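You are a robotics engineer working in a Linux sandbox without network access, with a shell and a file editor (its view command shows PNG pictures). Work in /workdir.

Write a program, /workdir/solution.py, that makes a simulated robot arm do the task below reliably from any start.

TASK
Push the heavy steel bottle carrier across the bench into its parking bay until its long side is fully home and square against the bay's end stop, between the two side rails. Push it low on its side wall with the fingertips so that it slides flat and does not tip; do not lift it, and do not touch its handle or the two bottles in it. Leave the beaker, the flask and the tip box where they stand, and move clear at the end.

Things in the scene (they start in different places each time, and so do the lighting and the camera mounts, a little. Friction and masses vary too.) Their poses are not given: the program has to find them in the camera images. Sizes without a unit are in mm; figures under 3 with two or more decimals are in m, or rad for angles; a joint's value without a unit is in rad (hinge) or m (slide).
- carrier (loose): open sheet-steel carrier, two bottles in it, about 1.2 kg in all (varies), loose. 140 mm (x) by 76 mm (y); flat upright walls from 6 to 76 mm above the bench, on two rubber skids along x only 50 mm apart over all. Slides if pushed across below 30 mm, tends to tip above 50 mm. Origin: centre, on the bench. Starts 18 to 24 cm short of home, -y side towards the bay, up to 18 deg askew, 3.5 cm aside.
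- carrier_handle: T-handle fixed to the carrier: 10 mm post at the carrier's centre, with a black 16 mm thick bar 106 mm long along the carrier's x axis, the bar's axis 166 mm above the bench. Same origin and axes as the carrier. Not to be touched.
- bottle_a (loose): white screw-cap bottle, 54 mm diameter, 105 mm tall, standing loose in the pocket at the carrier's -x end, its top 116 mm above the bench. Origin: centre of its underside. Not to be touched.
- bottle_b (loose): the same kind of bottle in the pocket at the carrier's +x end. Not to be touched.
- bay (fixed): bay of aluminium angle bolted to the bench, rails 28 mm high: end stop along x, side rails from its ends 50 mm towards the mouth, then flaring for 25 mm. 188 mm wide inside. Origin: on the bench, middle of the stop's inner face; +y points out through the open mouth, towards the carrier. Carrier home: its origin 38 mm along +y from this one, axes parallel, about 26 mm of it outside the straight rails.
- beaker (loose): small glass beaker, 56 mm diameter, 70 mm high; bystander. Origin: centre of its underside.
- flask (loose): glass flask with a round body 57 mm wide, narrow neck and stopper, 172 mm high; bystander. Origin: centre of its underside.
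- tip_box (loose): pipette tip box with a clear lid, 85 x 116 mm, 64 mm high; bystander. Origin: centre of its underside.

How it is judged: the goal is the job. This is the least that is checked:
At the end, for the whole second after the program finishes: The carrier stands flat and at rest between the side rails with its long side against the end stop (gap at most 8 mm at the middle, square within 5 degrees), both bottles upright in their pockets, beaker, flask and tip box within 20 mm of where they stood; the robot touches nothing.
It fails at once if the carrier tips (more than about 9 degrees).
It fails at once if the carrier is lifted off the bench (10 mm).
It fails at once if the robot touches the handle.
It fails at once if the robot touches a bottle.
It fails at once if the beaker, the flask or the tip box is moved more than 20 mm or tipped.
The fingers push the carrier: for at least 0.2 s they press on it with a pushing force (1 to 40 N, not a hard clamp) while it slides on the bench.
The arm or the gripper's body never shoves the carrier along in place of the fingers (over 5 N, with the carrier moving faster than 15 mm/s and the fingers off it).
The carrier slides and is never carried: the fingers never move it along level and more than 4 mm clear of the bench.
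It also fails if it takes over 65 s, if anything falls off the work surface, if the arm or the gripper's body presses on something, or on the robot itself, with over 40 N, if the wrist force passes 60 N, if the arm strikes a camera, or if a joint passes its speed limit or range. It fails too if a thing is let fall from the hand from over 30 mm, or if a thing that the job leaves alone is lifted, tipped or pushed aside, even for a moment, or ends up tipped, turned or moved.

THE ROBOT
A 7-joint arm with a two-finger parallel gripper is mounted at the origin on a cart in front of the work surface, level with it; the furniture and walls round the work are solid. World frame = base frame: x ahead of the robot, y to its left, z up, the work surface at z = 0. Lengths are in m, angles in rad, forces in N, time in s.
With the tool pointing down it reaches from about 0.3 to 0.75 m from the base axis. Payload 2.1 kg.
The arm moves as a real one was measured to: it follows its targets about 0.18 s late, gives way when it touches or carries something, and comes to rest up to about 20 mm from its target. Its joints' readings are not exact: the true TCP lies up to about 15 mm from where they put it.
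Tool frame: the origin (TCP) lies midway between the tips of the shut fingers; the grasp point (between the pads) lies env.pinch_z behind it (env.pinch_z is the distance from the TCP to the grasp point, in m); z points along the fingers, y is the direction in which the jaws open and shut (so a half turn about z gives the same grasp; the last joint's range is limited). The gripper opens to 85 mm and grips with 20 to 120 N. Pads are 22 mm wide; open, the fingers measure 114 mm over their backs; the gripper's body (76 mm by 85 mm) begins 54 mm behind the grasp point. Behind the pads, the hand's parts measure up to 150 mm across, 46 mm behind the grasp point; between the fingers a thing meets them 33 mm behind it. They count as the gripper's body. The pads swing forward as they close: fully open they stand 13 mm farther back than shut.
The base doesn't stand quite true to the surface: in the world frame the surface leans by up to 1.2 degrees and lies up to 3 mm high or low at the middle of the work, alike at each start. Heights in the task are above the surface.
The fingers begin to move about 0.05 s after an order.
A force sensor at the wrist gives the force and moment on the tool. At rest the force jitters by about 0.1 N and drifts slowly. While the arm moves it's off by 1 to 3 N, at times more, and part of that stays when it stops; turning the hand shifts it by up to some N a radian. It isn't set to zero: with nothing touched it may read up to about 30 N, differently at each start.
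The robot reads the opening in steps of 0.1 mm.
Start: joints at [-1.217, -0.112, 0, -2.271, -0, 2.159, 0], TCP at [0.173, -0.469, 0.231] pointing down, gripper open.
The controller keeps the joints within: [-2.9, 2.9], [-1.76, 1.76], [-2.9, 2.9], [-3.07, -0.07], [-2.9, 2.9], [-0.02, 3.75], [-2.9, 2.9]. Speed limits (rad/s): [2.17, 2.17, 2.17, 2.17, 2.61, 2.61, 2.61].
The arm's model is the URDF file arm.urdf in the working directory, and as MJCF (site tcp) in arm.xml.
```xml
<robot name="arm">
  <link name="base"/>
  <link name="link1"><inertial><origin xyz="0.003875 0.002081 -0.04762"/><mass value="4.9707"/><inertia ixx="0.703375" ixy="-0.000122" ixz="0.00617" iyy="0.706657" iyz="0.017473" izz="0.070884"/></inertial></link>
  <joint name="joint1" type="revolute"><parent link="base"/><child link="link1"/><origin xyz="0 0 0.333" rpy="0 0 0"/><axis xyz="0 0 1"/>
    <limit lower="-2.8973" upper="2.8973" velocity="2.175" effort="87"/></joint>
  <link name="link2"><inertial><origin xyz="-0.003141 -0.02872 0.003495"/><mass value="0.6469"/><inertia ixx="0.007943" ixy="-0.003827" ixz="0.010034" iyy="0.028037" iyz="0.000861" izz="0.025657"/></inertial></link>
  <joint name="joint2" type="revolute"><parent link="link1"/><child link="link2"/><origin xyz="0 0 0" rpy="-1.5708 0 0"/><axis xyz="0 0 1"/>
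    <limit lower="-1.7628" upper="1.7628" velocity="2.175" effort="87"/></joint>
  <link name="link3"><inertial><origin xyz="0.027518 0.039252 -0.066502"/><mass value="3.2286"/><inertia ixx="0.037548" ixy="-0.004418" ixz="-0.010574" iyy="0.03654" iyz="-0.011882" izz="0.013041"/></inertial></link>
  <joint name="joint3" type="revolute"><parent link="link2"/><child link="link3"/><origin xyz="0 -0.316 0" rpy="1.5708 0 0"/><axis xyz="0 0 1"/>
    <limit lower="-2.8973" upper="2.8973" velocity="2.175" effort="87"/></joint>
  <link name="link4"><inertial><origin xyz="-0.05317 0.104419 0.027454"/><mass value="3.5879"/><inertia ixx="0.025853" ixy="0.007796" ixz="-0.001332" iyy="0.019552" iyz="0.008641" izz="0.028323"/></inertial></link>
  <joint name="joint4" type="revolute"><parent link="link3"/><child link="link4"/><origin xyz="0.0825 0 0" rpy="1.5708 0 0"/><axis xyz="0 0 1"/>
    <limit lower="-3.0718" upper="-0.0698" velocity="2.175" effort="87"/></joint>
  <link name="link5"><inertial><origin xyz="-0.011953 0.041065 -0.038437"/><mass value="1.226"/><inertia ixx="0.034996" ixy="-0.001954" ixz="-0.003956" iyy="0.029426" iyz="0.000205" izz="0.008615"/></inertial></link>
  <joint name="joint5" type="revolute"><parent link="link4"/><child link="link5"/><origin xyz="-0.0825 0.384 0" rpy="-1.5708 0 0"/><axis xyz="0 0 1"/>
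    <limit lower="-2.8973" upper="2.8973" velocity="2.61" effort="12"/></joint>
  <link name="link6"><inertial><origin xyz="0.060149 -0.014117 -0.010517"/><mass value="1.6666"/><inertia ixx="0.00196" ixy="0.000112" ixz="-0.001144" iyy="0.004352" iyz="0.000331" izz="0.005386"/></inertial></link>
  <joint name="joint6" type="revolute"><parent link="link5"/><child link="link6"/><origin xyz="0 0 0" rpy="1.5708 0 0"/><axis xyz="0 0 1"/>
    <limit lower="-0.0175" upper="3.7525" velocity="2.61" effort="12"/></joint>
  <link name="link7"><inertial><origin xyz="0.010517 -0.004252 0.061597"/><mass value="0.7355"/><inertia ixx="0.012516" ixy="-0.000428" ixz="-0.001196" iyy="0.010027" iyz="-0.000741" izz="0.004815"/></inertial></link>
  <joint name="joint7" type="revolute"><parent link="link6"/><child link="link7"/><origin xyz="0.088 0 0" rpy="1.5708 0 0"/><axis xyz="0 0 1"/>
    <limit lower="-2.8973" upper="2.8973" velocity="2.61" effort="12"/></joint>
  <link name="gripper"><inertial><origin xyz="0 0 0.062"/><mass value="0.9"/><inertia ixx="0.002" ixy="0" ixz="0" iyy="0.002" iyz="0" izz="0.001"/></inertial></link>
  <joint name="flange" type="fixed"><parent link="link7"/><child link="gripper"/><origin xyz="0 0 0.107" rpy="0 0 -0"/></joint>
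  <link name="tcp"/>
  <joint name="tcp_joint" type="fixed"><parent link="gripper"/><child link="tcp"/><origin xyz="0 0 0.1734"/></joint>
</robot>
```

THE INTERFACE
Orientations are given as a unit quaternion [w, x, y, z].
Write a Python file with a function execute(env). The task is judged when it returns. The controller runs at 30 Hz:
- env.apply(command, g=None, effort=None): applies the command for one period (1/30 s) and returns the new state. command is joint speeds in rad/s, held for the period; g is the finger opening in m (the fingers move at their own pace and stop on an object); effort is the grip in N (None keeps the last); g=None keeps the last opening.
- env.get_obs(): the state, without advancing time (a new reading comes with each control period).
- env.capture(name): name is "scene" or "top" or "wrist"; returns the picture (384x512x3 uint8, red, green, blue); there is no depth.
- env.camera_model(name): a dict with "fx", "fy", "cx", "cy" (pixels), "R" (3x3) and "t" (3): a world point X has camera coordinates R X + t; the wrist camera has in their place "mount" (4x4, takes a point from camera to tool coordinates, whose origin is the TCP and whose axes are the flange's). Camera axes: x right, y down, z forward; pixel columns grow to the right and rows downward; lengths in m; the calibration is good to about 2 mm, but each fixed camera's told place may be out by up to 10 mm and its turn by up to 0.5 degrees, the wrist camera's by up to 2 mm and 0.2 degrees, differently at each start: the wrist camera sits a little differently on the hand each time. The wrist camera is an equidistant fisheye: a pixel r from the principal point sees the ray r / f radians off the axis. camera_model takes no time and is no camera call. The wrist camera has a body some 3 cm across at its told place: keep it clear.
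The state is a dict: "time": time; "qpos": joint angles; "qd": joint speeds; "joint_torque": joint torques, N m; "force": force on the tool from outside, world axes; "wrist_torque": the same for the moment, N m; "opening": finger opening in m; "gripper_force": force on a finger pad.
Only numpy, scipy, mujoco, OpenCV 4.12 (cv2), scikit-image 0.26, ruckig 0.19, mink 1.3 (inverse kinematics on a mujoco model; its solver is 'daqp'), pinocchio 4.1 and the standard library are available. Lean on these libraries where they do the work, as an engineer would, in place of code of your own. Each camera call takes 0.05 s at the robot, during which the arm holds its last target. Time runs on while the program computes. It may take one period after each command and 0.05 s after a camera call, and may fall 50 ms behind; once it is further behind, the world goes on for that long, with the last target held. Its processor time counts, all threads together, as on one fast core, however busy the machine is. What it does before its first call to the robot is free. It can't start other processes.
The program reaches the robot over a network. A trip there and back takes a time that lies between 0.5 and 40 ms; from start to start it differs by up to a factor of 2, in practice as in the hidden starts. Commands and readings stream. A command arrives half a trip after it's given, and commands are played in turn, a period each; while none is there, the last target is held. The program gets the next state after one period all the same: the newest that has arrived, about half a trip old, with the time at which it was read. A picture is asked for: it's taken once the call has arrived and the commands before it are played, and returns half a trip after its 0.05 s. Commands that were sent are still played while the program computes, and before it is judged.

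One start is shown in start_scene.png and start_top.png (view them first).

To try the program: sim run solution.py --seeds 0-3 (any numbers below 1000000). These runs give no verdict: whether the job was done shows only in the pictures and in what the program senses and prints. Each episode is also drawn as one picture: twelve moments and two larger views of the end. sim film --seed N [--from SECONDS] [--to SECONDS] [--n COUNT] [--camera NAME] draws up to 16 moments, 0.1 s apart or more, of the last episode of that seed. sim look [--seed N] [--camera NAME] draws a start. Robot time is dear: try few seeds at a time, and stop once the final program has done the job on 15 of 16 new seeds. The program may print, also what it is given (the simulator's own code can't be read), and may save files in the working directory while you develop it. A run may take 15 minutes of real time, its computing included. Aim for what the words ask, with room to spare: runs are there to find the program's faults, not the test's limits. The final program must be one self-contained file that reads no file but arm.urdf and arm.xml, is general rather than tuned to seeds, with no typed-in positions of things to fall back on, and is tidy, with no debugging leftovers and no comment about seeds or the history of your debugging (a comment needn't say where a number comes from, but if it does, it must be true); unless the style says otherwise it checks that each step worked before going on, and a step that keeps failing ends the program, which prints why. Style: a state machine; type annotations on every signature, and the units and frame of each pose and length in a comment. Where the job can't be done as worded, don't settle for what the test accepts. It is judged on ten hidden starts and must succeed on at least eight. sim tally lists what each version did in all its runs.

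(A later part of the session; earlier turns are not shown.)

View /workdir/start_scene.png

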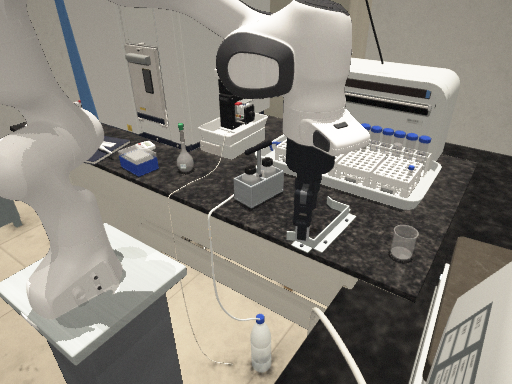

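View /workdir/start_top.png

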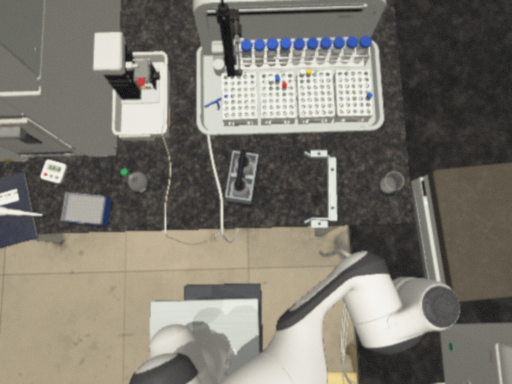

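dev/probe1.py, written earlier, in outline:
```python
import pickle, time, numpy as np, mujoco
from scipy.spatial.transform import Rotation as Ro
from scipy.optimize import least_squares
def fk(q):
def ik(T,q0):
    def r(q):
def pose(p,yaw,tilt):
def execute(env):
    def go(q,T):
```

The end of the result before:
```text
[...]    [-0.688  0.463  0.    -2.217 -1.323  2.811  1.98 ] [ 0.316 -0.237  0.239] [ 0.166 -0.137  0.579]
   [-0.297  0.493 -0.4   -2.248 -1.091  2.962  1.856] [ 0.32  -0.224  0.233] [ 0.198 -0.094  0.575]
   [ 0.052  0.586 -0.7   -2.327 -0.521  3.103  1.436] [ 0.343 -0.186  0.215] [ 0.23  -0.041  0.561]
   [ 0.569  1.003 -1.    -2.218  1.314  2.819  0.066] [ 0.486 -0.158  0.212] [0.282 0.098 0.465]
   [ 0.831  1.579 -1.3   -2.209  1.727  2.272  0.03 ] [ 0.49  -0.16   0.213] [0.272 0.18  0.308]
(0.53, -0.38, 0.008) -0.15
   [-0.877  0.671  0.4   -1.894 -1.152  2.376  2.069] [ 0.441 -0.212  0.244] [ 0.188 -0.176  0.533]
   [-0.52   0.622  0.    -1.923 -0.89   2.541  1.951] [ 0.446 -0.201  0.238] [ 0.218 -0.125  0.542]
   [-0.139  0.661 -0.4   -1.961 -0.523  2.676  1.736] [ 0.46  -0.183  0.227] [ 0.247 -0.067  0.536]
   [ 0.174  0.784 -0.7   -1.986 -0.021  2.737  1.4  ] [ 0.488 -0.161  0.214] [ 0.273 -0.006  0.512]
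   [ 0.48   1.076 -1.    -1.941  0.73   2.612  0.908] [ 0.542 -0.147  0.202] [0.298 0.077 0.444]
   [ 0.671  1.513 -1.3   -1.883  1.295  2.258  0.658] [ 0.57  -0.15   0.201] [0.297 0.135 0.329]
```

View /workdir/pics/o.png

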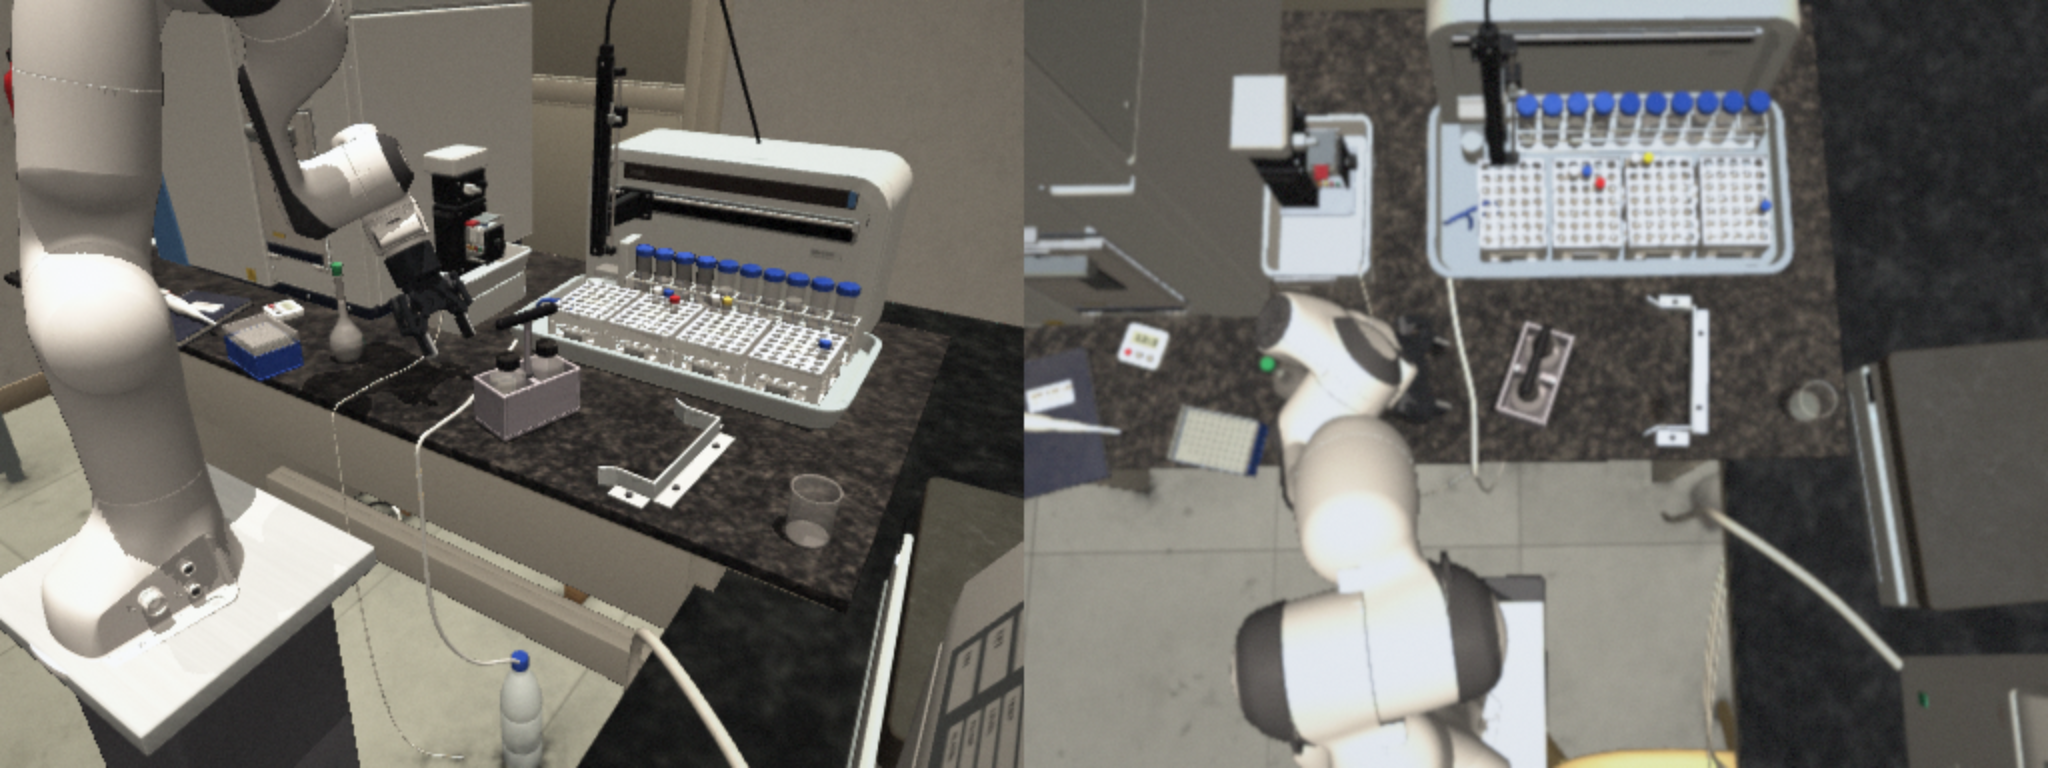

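```bash
cd /workdir; cat > dev/a2.py <<'E'
import sys;sys.path.insert(0,'dev')
from probe1 import *
import cv2
d=pickle.load(open('data/p1.pkl','rb'));m=d['wrist_m']
def ortho(k,c,yaw,z,w=.14,h=.08,res=.00025):
    im,q=d['shots'][k][:2];T=np.linalg.inv(fk(q)@m['mount'])
    X,Y=np.meshgrid(np.arange(-w,w,res),np.arange(h,-h,-res));cs,sn=np.cos(yaw),np.sin(yaw)
    P=np.stack([c[0]+cs*X-sn*Y,c[1]+sn*X+cs*Y,z+0*X],-1)@T[:3,:3].T+T[:3,3]
    r=np.hypot(P[...,0],P[...,1]);s=np.arctan2(r,P[...,2])/r
    o=cv2.remap(im,(m['fx']*s*P[...,0]+m['cx']).astype('f'),(m['fy']*s*P[...,1]+m['cy']).astype('f'),cv2.INTER_CUBIC)
    return o
def tri(obs):
    A=np.zeros((3,3));b=np.zeros(3)
    for k,u,v in obs:
        T=fk(d['shots'][k][1])@m['mount'];x=np.array([(u/1.7-.2-m['cx'])/m['fx'],(v/1.7-.2-m['cy'])/m['fy']]);t=np.linalg.norm(x)
        r=T[:3,:3]@np.r_[np.sin(t)*x/t,np.cos(t)];N=np.eye(3)-np.outer(r,r);A+=N;b+=N@T[:3,3]
    return np.linalg.solve(A,b)
print(tri([(1,339,248),(2,1214-870.4,351)]),tri([(1,634,282),(2,1479-870.4,380),(3,577,1133-652.8)]))
print('tray/hose',tri([(3,692,743-652.8),(4,1563-870.4,914-652.8),(5,779,1520-1305.6)]), tri([(3,289,764-652.8),(4,1161-870.4,928-652.8)]))
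cv2.imwrite('pics/o.png',np.vstack([np.hstack([ortho(1,(.5,-.37),-.08,z) for z in(.003,.028)]),np.hstack([ortho(k,(.485,-.14),-.4,.076) for k in(3,5)])])[...,::-1])
E
python dev/a2.py
```

View /workdir/pics/o.png

```text
[ 0.39849688 -0.37214661  0.00924287] [ 0.61701484 -0.39374614  0.0063457 ]
tray/hose [ 0.67061657 -0.03245765  0.02605578] [ 0.35319937 -0.06259009 -0.00700268]
```

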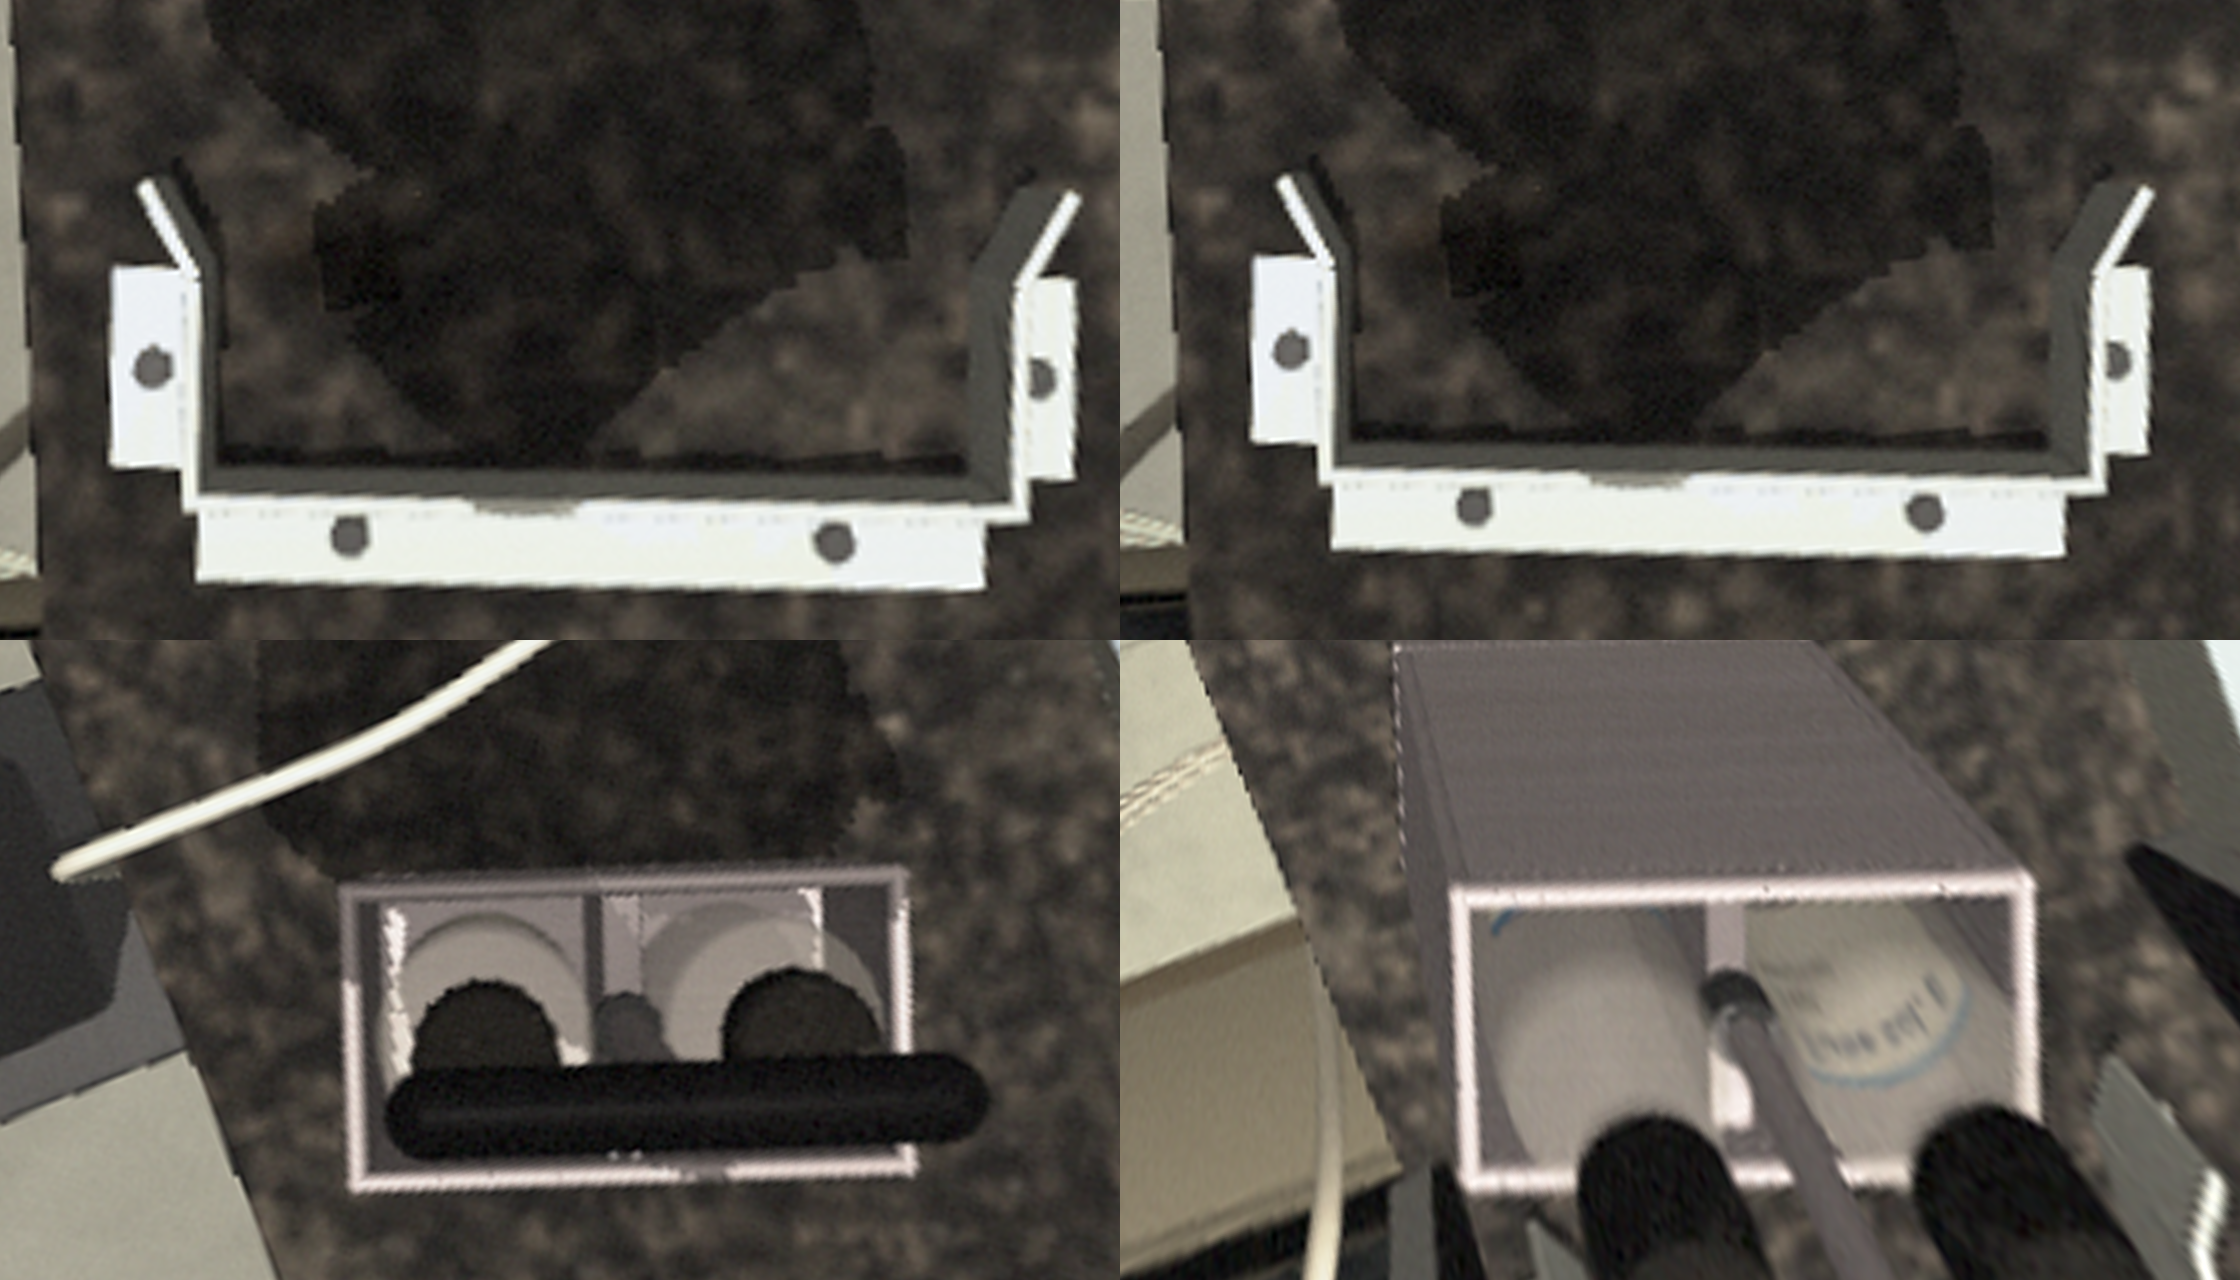

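```bash
cd /workdir; cat > solution.py <<'E'
"""Push the bottle carrier into its parking bay with two fingertips.

The top camera finds the bay and the carrier roughly; the wrist camera then
measures both in the arm's own frame.  The hand, leaning away from the bottles
and the handle, pushes low on the carrier's rear wall with its fingers apart,
so that the carrier turns with the hand, until the wrist force shows the end
stop.  A last picture checks the result.

Lengths are in m, angles in rad, forces in N and times in s.  A `Pose` is a 4x4
matrix from a thing's frame to the world (base) frame unless noted otherwise.
"""
from __future__ import annotations

import enum
import itertools
from collections import deque
from dataclasses import dataclass
from typing import Any, Callable, Iterator, Sequence

import cv2
import mink
import mujoco
import numpy as np
import ruckig
from scipy.ndimage import map_coordinates
from scipy.optimize import least_squares
from scipy.spatial.transform import Rotation

Array = np.ndarray
Pose = np.ndarray

DT = 1 / 30  # s, control period

# Carrier, m in the carrier frame.
HALF_LENGTH, HALF_WIDTH = 0.070, 0.038
WALL_BOTTOM, WALL_TOP, WALL_THICKNESS = 0.006, 0.076, 0.004

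# Bay, m in the bay frame.
BAY_HALF_WIDTH, RAIL_HEIGHT, RAIL_THICKNESS = 0.094, 0.028, 0.004
RAIL_LENGTH, FLARE_LENGTH, FLARE_SPREAD = 0.050, 0.025, 0.014
FLANGE_WIDTH, FLANGE_HEIGHT = 0.022, 0.003
HOME_Y = HALF_WIDTH  # the carrier's origin when it is home

# Hand.
OPENING = 0.070  # m between the pads while pushing
LEAN = np.radians(28)  # rad from upright, away from the carrier
TIP_EDGE = np.array([0.011, 0.0, -0.008])  # m, tool frame: midway between the tips' leading edges
PUSH_HEIGHT = 0.021  # m above the bench, of those edges
STANDOFF = 0.018  # m from the wall at which the fingers go down and up
TRAVEL_HEIGHT = 0.26  # m, fingertips above the bench: well over the handle

# Push.
PUSH_SPEED, SEAT_SPEED = 0.035, 0.010  # m/s
SEAT_ZONE = 0.015  # m either side of home within which the end stop must be felt
SEAT_FORCE = 7.0  # N over the sliding force
MAX_PUSH_FORCE = 28.0  # N
BUMP_FORCE = 12.0  # N, unexpected contact in free motion

# Acceptance, bay frame.
MAX_GAP, MAX_SKEW, MAX_TILT = 0.003, np.radians(2.5), np.radians(5)  # m, rad, rad
MAX_FAULTS = 3
LAST_PUSH_TIME = 42.0  # s, after which a further push would not finish in time


class StepFailed(Exception):
    """A step's check did not pass."""


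# ---------------------------------------------------------------- geometry

def make_pose(position: Sequence[float], yaw: float = 0.0) -> Pose:
    """Level pose at `position` (m), turned by `yaw` (rad) about z, in the parent frame."""
    pose = np.eye(4)
    pose[:2, :2] = [[np.cos(yaw), -np.sin(yaw)], [np.sin(yaw), np.cos(yaw)]]
    pose[:3, 3] = position
    return pose


def yaw_of(pose: Pose) -> float:
    """Heading (rad) of the pose's x axis about its parent's z axis."""
    return float(np.arctan2(pose[1, 0], pose[0, 0]))


def levelled(pose: Pose) -> Pose:
    """The same pose without roll and pitch."""
    return make_pose(pose[:3, 3], yaw_of(pose))


def transform(pose: Pose, points: Array) -> Array:
    """Take points (..., 3; m) from the pose's frame to its parent frame."""
    return points @ pose[:3, :3].T + pose[:3, 3]


def hand_pose(frame: Pose, y: float, z: float, lean: float) -> Pose:
    """TCP pose with the tip edges at (0, y, z) m in `frame`, the jaws along its x axis,
    the fingers pointing `lean` rad from straight down towards its -y, the camera behind."""
    hand = np.eye(4)
    down = np.array([[0.0, -1, 0], [-1, 0, 0], [0, 0, -1]])
    hand[:3, :3] = Rotation.from_euler("x", -lean).as_matrix() @ down
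    hand[:3, 3] = np.array([0.0, y, z]) - hand[:3, :3] @ TIP_EDGE
    return levelled(frame) @ hand


# -------------------------------------------------------------- perception

@dataclass
class Outline:
    """Sample points on the edges of a thing that is brighter than what lies beside it."""
    points: Array  # (n, 3) m, thing's frame
    along: Array  # (n, 3) unit vectors along the edge
    outward: Array  # (n, 3) unit vectors towards the edge's dark side

    @staticmethod
    def of(edges: Sequence[tuple]) -> Outline:
        """Sample (start, end, outward) edges (m, thing's frame) and their mirror images in x."""
        rows = []
        for edge, mirror in itertools.product(edges, (1, -1)):
            start, end, outward = np.array(edge, float) * [mirror, 1, 1]
            length = np.linalg.norm(end - start)
            count = max(2, round(length / 0.005))
            rows += [(start + (end - start) * (i + 0.5) / count, (end - start) / length,
                      outward / np.linalg.norm(outward)) for i in range(count)]
        return Outline(*np.array(rows).transpose(1, 0, 2))


def rim_edges() -> list[tuple]:
    """Inner and outer edges of the carrier's rim: +x half, m in the carrier frame."""
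    edges = []
    for inset, sign in ((0.0, 1), (WALL_THICKNESS, -1)):
        x, y, z = HALF_LENGTH - inset, HALF_WIDTH - inset, WALL_TOP
        edges += [((0, y, z), (x, y, z), (0, sign, 0)),
                  ((0, -y, z), (x, -y, z), (0, -sign, 0)),
                  ((x, -y, z), (x, y, z), (sign, 0, 0))]
    return edges


def rear_wall_edges() -> list[tuple]:
    """Bottom and end edges of the wall that is pushed: +x half, m in the carrier frame."""
    corner = (HALF_LENGTH, HALF_WIDTH, WALL_BOTTOM)
    return [((0, HALF_WIDTH, WALL_BOTTOM), corner, (0, 0, -1)),
            (corner, (HALF_LENGTH, HALF_WIDTH, WALL_TOP), (1, 0, 0))]


def bay_edges() -> list[tuple]:
    """Edges of the bay's flanges and of its rails' tops: +x half, m in the bay frame."""
    inner, outer = BAY_HALF_WIDTH, BAY_HALF_WIDTH + RAIL_THICKNESS
    side, back = outer + FLANGE_WIDTH, -RAIL_THICKNESS - FLANGE_WIDTH
    low, top, mouth = FLANGE_HEIGHT, RAIL_HEIGHT, RAIL_LENGTH + FLARE_LENGTH
    flare_out = np.array([FLARE_LENGTH, -FLARE_SPREAD, 0])
    return [((0, back, low), (outer, back, low), (0, -1, 0)),
            ((outer, back, low), (outer, back / 2, low), (1, 0, 0)),
            ((side, 0, low), (side, RAIL_LENGTH, low), (1, 0, 0)),
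            ((side - 0.012, 0, low), (side, 0, low), (0, -1, 0)),
            ((side - 0.012, RAIL_LENGTH, low), (side, RAIL_LENGTH, low), (0, 1, 0)),
            ((0, 0, top), (inner, 0, top), (0, 1, 0)),
            ((inner, 0, top), (inner, RAIL_LENGTH, top), (-1, 0, 0)),
            ((inner, RAIL_LENGTH, top), (inner + FLARE_SPREAD, mouth, top), -flare_out)]


BAY = Outline.of(bay_edges())
CARRIER_FROM_ABOVE = Outline.of(rim_edges())
CARRIER_FROM_BEHIND = Outline.of(rim_edges() + rear_wall_edges())
REAR_WALL = Outline.of(rear_wall_edges())


class Picture:
    """A grey picture together with the camera that took it."""

    def __init__(self, rgb: Array, model: dict, tcp: Pose) -> None:
        """`tcp` is the TCP's pose at the time; only the wrist camera needs it."""
        self.grey = cv2.GaussianBlur(rgb.mean(axis=2, dtype=np.float32), (0, 0), 0.7)
        self.log_grey = np.log(self.grey + 25)
        self.focal = np.array([model["fx"], model["fy"]])
        self.centre = np.array([model["cx"], model["cy"]])
        self.fisheye = "mount" in model
        if self.fisheye:
            self.world_to_camera = np.linalg.inv(tcp @ np.asarray(model["mount"]))
        else:
            self.world_to_camera = make_pose(model["t"])
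            self.world_to_camera[:3, :3] = model["R"]

    def project(self, points: Array) -> Array:
        """Pixels (..., 2; column, row) of world points (..., 3; m)."""
        ray = transform(self.world_to_camera, points)
        if self.fisheye:
            radius = np.hypot(ray[..., :1], ray[..., 1:2]) + 1e-9
            scale = np.arctan2(radius, ray[..., 2:]) / radius
        else:
            scale = 1 / ray[..., 2:]
        return ray[..., :2] * scale * self.focal + self.centre

    def search(self, outline: Outline, guess: Pose, span: Sequence[float], step: float) -> Pose:
        """Best match on a grid about `guess`.  `span` is the grid's reach in x, y, z (m, in
        the guess's frame) and yaw (rad); `step` is its pitch in x and y (m)."""
        reach = np.abs(outline.points[:, :2]).max()
        size = np.ceil((np.array(span[:2]) + 1.3 * reach) / step).astype(int)
        half = int(np.ceil(1.3 * reach / step))
        x, y = np.meshgrid(*(np.arange(-n, n + 1) * step for n in size))
        best_score, best = -np.inf, guess
        for dz in grid(span[2], 0.006):
            plane = np.stack([x, y, np.full_like(x, outline.points[:, 2].mean() + dz)], axis=-1)
            pixels = self.project(transform(guess, plane)).astype(np.float32)
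            plan = cv2.remap(self.log_grey, pixels, None, cv2.INTER_LINEAR,
                             borderMode=cv2.BORDER_REPLICATE)
            slopes = [np.tanh(cv2.Sobel(plan, cv2.CV_32F, *order) / 2) for order in ((1, 0), (0, 1))]
            for yaw in grid(span[3], np.radians(2)):
                turn = make_pose((0, 0, 0), yaw)
                column, row = (np.rint(transform(turn, outline.points)[:, :2] / step).astype(int) + half).T
                score = 0
                for slope, weight in zip(slopes, transform(turn, -outline.outward).T):
                    template = np.zeros((2 * half + 1, 2 * half + 1), np.float32)
                    np.add.at(template, (row, column), weight)
                    score = score + cv2.matchTemplate(slope, template, cv2.TM_CCORR)
                _, peak, _, where = cv2.minMaxLoc(score)
                if peak > best_score:
                    dx, dy = (np.array(where) + half - size) * step
                    best_score, best = peak, guess @ make_pose((dx, dy, dz), yaw)
        return best

    def fit(self, outline: Outline, guess: Pose, radii: Sequence[float],
            doubt: Sequence[float]) -> tuple[Pose, float]:
        """Fit the outline to the picture's edges, looking within each of `radii` (pixels) in
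        turn.  `doubt` is how far `guess` may be out: x, y, z (m) and about x, y, z (rad), in
        its own frame.  Returns the pose and the share of the outline that lies on an edge."""
        def moved(change: Array) -> Pose:
            offset = make_pose(change[:3] * doubt[:3])
            offset[:3, :3] = Rotation.from_rotvec(change[3:] * doubt[3:]).as_matrix()
            return guess @ offset

        def misses(change: Array) -> Array:
            pixels = self.project(transform(moved(change), outline.points[seen]))
            return np.sum((pixels - found[seen]) * normal[seen], axis=1)

        change = np.zeros(6)
        for radius in radii:
            found, normal, seen = self._edges_near(outline, moved(change), radius)
            change = least_squares(lambda c: np.r_[misses(c), c], change, loss="cauchy",
                                   f_scale=max(0.7, radius / 4), max_nfev=15).x
        return moved(change), np.count_nonzero(np.abs(misses(change)) < 1.2) / len(seen)

    def _edges_near(self, outline: Outline, pose: Pose, radius: float) -> tuple[Array, Array, Array]:
        """For each outline point: the steepest bright-to-dark step within `radius` pixels,
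        the edge's normal in the picture, and whether there is such a step."""
        pixels = self.project(transform(pose, outline.points))
        along, outward = (self.project(transform(pose, outline.points + 1e-3 * direction)) - pixels
                          for direction in (outline.along, outline.outward))
        normal = along[:, ::-1] * [1, -1] / np.linalg.norm(along, axis=1, keepdims=True)
        normal *= np.sign(np.sum(normal * outward, axis=1, keepdims=True))
        offsets = np.arange(-radius - 0.5, radius + 0.51, 0.25)
        rays = pixels[:, None] + offsets[:, None] * normal[:, None]
        profile = map_coordinates(self.grey, [rays[..., 1], rays[..., 0]], order=1, cval=np.nan)
        drop = np.nan_to_num(profile[:, :-4] - profile[:, 4:])
        peak = drop.argmax(axis=1)
        seen = (drop.max(axis=1) > 4) & (peak > 0) & (peak < drop.shape[1] - 1)
        return pixels + offsets[peak + 2, None] * normal, normal, seen


def grid(span: float, step: float) -> Array:
    """Evenly spaced values from -span to span, at most `step` apart, zero among them."""
    return np.linspace(-span, span, 2 * int(np.ceil(span / step)) + 1)


def locate(name: str, picture: Picture, outline: Outline, guess: Pose,
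           span: Sequence[float]) -> Pose:
    """Pose of a thing within `span` (x, y, z in m, yaw in rad) of `guess`."""
    if picture.fisheye:
        step, radii, doubt = 0.0015, (6, 4, 2, 2), (0.01, 0.01, 0.01, 0.008, 0.008, 0.1)
    else:
        step, radii, doubt = 0.002, (2, 1.5), (0.01, 0.01, 1e-5, 1e-5, 1e-5, 0.1)
    pose, support = picture.fit(outline, picture.search(outline, levelled(guess), span, step), radii, doubt)
    print(f"{name}: at {np.round(pose[:3, 3], 4)} m, yaw {np.degrees(yaw_of(pose)):.1f} deg, "
          f"{support:.0%} of its outline seen")
    if support < 0.45:
        raise StepFailed(f"the {name} was not recognised")
    return pose
E
cat > dev/a3.py <<'E'
import sys;sys.path[:0]=['dev','.']
from probe1 import fk,pickle,time
import glob,solution as S
from solution import *
def draw(rgb,pic,items,f=3):
    px=np.vstack([pic.project(transform(p,o.points)) for o,p in items]);im=cv2.resize(rgb,None,fx=f,fy=f,interpolation=cv2.INTER_CUBIC)
    for u in px: cv2.circle(im,tuple(np.rint((u+.5)*f-.5).astype(int)),1,(255,0,0),-1)
    c=np.clip(((px.min(0)+px.max(0))/2*f).astype(int),[350,250],[512*f-350,384*f-250]);return im[c[1]-250:c[1]+250,c[0]-350:c[0]+350]
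def sheet(ims,n=3):
    while len(ims)%n: ims.append(0*ims[0])
    cv2.imwrite('pics/o.png',np.vstack([np.hstack(ims[i:i+n]) for i in range(0,len(ims),n)])[...,::-1])
if __name__=='__main__':
  ims=[]
  for f in sorted(glob.glob('data/p0_*'))+['data/p1.pkl']:
    d=pickle.load(open(f,'rb'));p=Picture(d['top'],d['top_m'],None);t=time.process_time()
    b=locate('bay',p,BAY,make_pose((.52,0,0)),(.2,.6,0,.5))
    c=locate('carrier',p,CARRIER_FROM_ABOVE,b@make_pose((0,.248,0)),(.06,.055,0,.42));print(time.process_time()-t,(np.linalg.inv(b)@c)[:2,3])
    ims.append(draw(d['top'],p,[(BAY,b),(CARRIER_FROM_ABOVE,c)],4))
  ims.pop()
  for k,o,g in [(1,BAY,b),(2,BAY,b),(3,CARRIER_FROM_ABOVE,c),(4,CARRIER_FROM_BEHIND,c),(5,CARRIER_FROM_BEHIND,c),(5,CARRIER_FROM_ABOVE,c)]:
    im,q=d['shots'][k][:2];p=Picture(im,d['wrist_m'],fk(q));t=time.process_time()
    r=locate(str(k),p,o,g,(.04,.04,.018,.07));print(time.process_time()-t,r[2,:2]);ims.append(draw(im,p,[(o,r)]))
  sheet(ims)
E
python dev/a3.py
```

View /workdir/pics/o.png

```text
bay: at [ 0.4645 -0.4571  0.    ] m, yaw 1.5 deg, 99% of its outline seen
carrier: at [ 0.4317 -0.2126  0.    ] m, yaw -9.7 deg, 67% of its outline seen
0.23002454900000002 [-0.0264887   0.24531611]
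bay: at [ 0.4946 -0.4453 -0.    ] m, yaw -8.9 deg, 89% of its outline seen
carrier: at [ 0.559  -0.1789 -0.    ] m, yaw -0.2 deg, 82% of its outline seen
0.19641452000000004 [0.02256644 0.27318938]
bay: at [ 0.4808 -0.4397 -0.    ] m, yaw -7.5 deg, 84% of its outline seen
carrier: at [ 0.522  -0.1814 -0.    ] m, yaw -22.4 deg, 92% of its outline seen
0.19426706000000005 [0.00700794 0.26148221]
bay: at [ 0.4774 -0.3711 -0.    ] m, yaw 7.7 deg, 97% of its outline seen
carrier: at [ 0.4334 -0.1324 -0.    ] m, yaw 4.4 deg, 88% of its outline seen
0.20785425999999996 [-0.01146748  0.24239374]
bay: at [ 0.4939 -0.4192 -0.    ] m, yaw -7.2 deg, 90% of its outline seen
carrier: at [ 0.5361 -0.1835 -0.    ] m, yaw -18.8 deg, 77% of its outline seen
0.19687242000000005 [0.0123557 0.2391373]
bay: at [ 0.4953 -0.3968 -0.    ] m, yaw -3.8 deg, 94% of its outline seen
carrier: at [ 0.4839 -0.155  -0.    ] m, yaw -19.8 deg, 87% of its outline seen
0.22033824999999974 [-0.02731807  0.24057009]
bay: at [ 0.4953 -0.3968 -0.    ] m, yaw -3.8 deg, 94% of its outline seen
carrier: at [ 0.4839 -0.155  -0.    ] m, yaw -19.8 deg, 87% of its outline seen
0.2102500300000001 [-0.02731807  0.24057009]
1: at [ 0.5044 -0.4094  0.0035] m, yaw -5.4 deg, 97% of its outline seen
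0.19789418999999997 [-0.00299871 -0.05409178]
2: at [ 0.5037 -0.4081  0.0046] m, yaw -5.4 deg, 99% of its outline seen
0.20096740000000013 [ 0.00054701 -0.03856551]
3: at [ 0.4937 -0.1615  0.0043] m, yaw -21.0 deg, 95% of its outline seen
0.11975058000000027 [0.00012469 0.00037877]
4: at [ 0.4918 -0.1588  0.0063] m, yaw -21.0 deg, 81% of its outline seen
0.12349583999999991 [0.00083234 0.01860672]
5: at [ 0.4895 -0.1486  0.0276] m, yaw -20.6 deg, 31% of its outline seen
Traceback (most recent call last):
  File "/workdir/dev/a3.py", line 22, in <module>
    r=locate(str(k),p,o,g,(.04,.04,.018,.07));print(time.process_time()-t,r[2,:2]);ims.append(draw(im,p,[(o,r)]))
  File "/workdir/solution.py", line 274, in locate
    raise StepFailed(f"the {name} was not recognised")
solution.StepFailed: the 5 was not recognised
```

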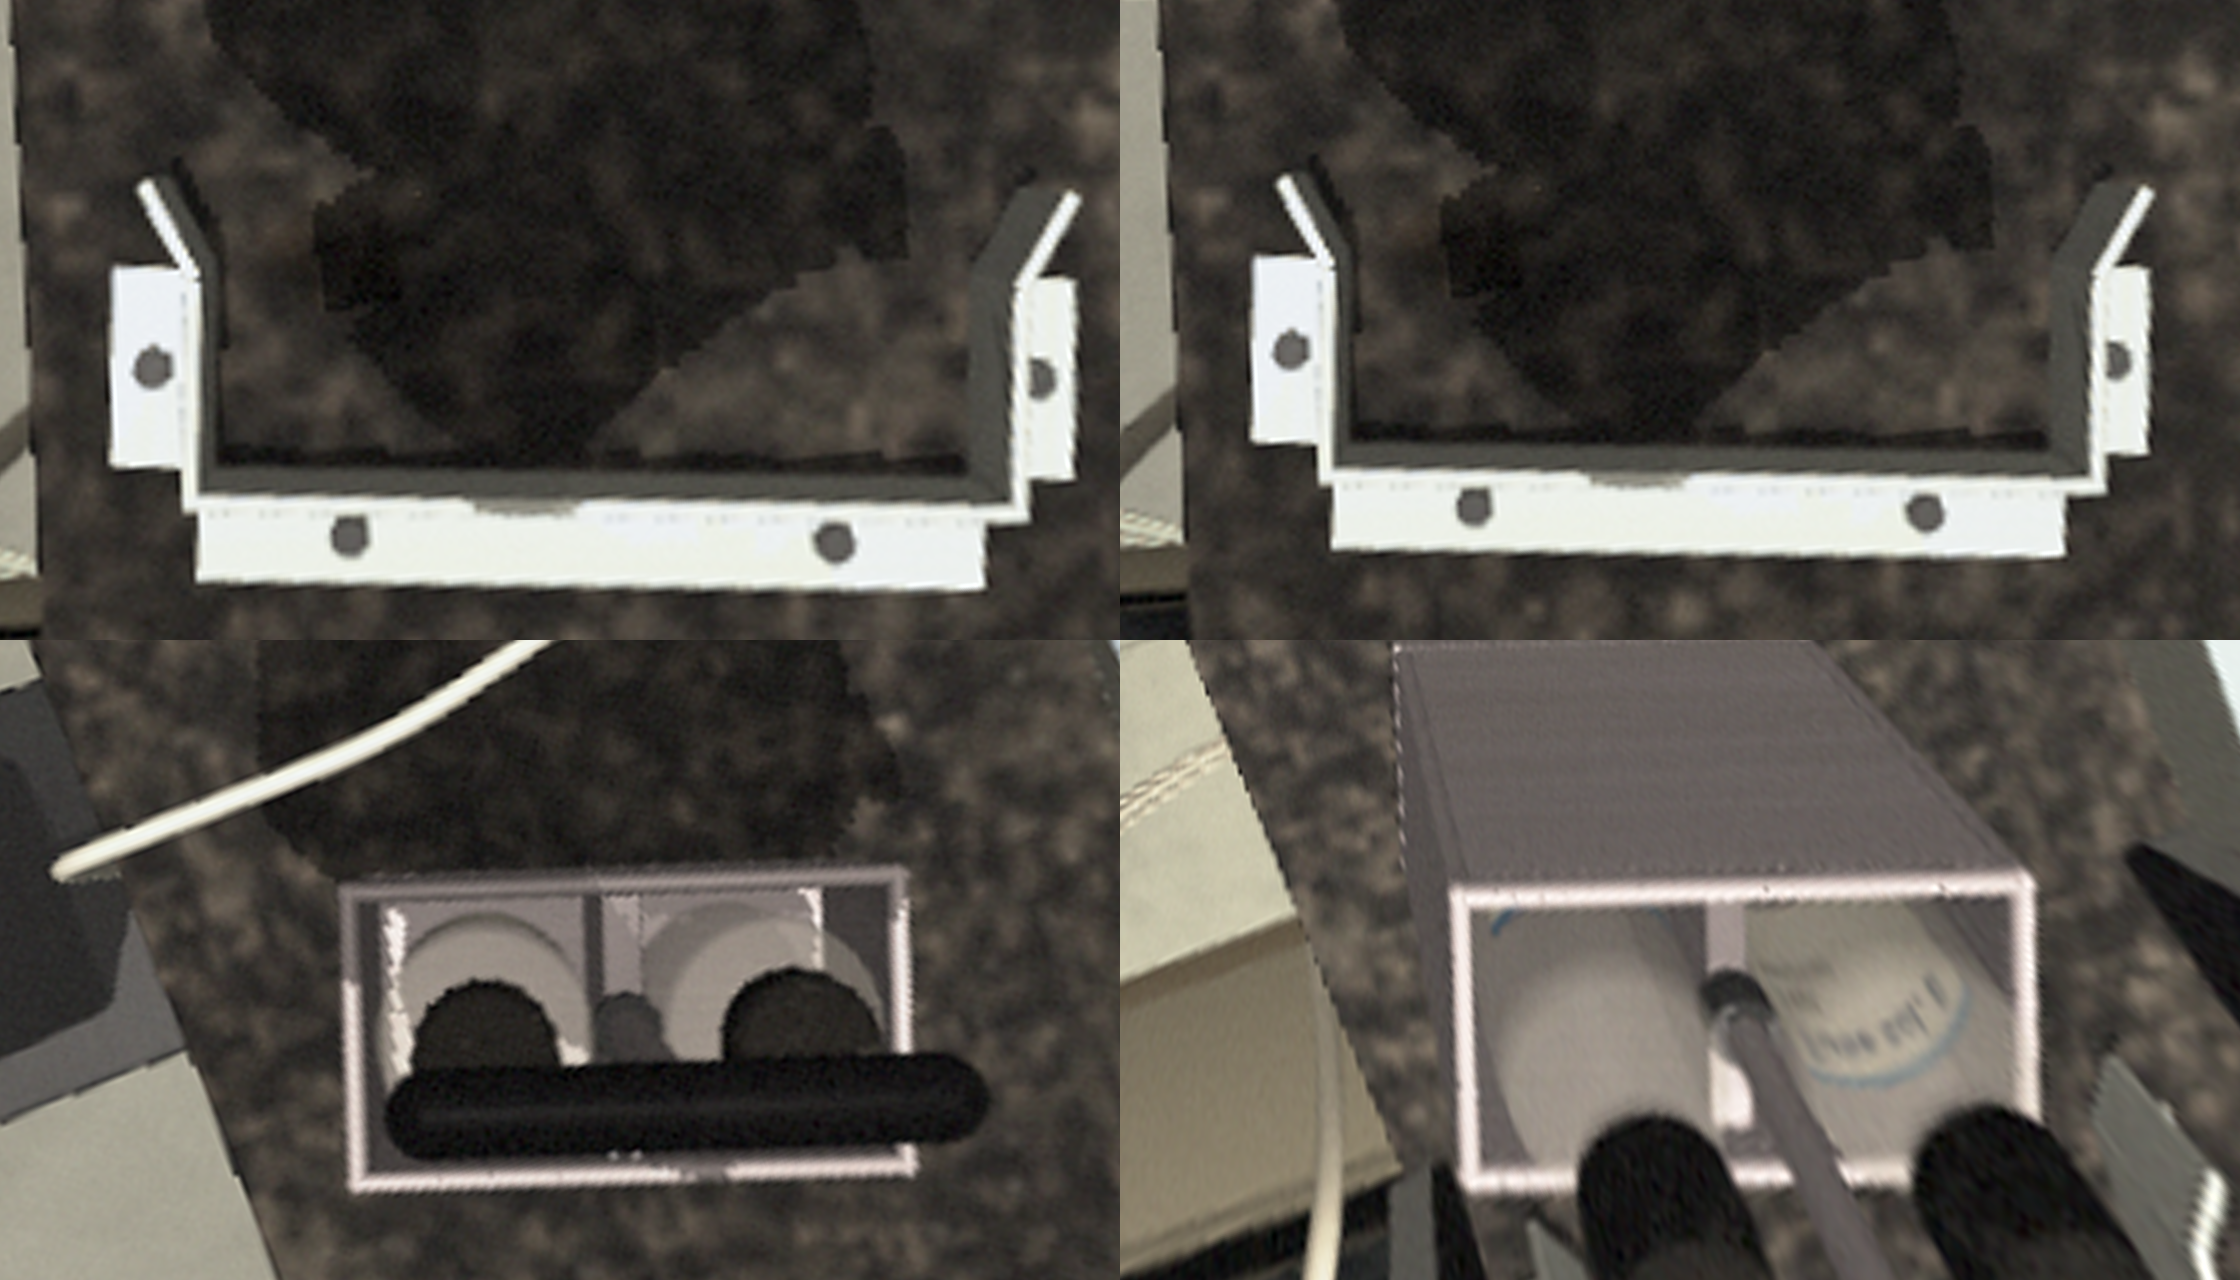

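```bash
cd /workdir; cat > dev/a4.py <<'E'
from a3 import *
np.set_printoptions(precision=4,suppress=True,linewidth=150)
d=pickle.load(open('data/p1.pkl','rb'))
P=[Picture(s[0],d['wrist_m'],fk(s[1])) for s in d['shots']]
def cal(mk,th,views,g,names):
    th=np.array(th,float);n=len(th);x=np.r_[th,np.zeros(2),np.zeros(4*len(views))]
    def po(x,i):
        v=x[n+2+4*i:n+6+4*i];T=make_pose(v[:3],v[3]);T[:3,:3]=T[:3,:3]@Rotation.from_rotvec([x[n],x[n+1],0]).as_matrix();return g@T
    for r in (6,4,3,2,2):
        o=mk(x[:n]);E=[P[k]._edges_near(o,po(x,i),r) for i,k in enumerate(views)]
        def res(x):
            o=mk(x[:n]);return np.concatenate([np.sum((P[k].project(transform(po(x,i),o.points))-E[i][0])*E[i][1],1)[E[i][2]] for i,k in enumerate(views)]+[x[n:n+2]*100])
        s=least_squares(res,x,loss='cauchy',f_scale=.5,x_scale=.001);x=s.x
    print(dict(zip(names,x[:n].round(4))),x[n:n+2],np.median(abs(s.fun)));[print(po(x,i)[:3,3],yaw_of(po(x,i))) for i in range(len(views))]
    return [draw(d['shots'][k][0],P[k],[(mk(x[:n]),po(x,i))],3) for i,k in enumerate(views)]
def OF(edges):
    rows=[]
    for e,m in itertools.product(edges,(1,-1)):
        s,t,o=np.array(e[:3],float)*[m,1,1];c=e[3]
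        rows+=[(s+(t-s)*(i+.5)/c,(t-s)/np.linalg.norm(t-s),o/np.linalg.norm(o)) for i in range(c)]
    return Outline(*np.array(rows).transpose(1,0,2))
def mb(t):
    outer,side,back,y0,y1,fs,yr=t;low,top,inner=.003,.028,.094
    return OF([((0, back, low), (outer, back, low), (0, -1, 0),20),((outer, back, low), (outer, back*.6, low), (1, 0, 0),4),((side, y0, low), (side, y1, low), (1, 0, 0),10),
     ((side - 0.01, y0, low), (side, y0, low), (0, -1, 0),4),((side - 0.01, y1, low), (side, y1, low), (0, 1, 0),4),((0, 0, top), (inner, 0, top), (0, 1, 0),20),
     ((inner, 0, top), (inner, .05, top), (-1, 0, 0),10),((inner, yr, top), (inner + fs, yr+.025, top), (-1,.5,0),6)])
ims=cal(mb,[.098,.12,-.026,0,.05,.014,.05],[1,2],make_pose((.504,-.409,.004),-.094),'outer side back y0 y1 fs yr'.split())
def mc(t):
    e=[]
    for ins,s in((t[0],1),(t[1],-1)):
        x,y,z=.07-ins,.038-ins,t[2]
        e+=[((0,y,z),(x,y,z),(0,s,0),14),((0,-y,z),(x,-y,z),(0,-s,0),14),((x,-y,z),(x,y,z),(s,0,0),14)]
    return OF(e+[((0,.038,.006),(.07,.038,.006),(0,0,-1),14),((.07,.038,.006),(.07,.038,.076),(1,0,0),14)])
ims+=cal(mc,[0,.004,.076],[3,4,5,6],make_pose((.4925,-.159,.005),-.366),'out in z'.split())
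sheet(ims)
E
python dev/a4.py
```

View /workdir/pics/o.png

```text
{'outer': np.float64(0.0979), 'side': np.float64(0.1199), 'back': np.float64(-0.028), 'y0': np.float64(-0.0001), 'y1': np.float64(0.0501), 'fs': np.float64(0.0135), 'yr': np.float64(0.0507)} [-0.0002 -0.0012] 0.2367722256118742
[ 0.5044 -0.4082  0.0021] -0.09185946403964385
[ 0.5038 -0.4073  0.0036] -0.09284707181521934
{'out': np.float64(-0.0003), 'in': np.float64(0.0039), 'z': np.float64(0.0788)} [ 0.0194 -0.0144] 0.251129622077616
[ 0.495  -0.161  -0.0004] -0.3628540104273695
[ 0.4928 -0.1605  0.0014] -0.36070900197844924
[ 0.4938 -0.1561  0.0012] -0.354645054151854
[ 0.4914 -0.1559  0.0009] -0.35113610532499706
```

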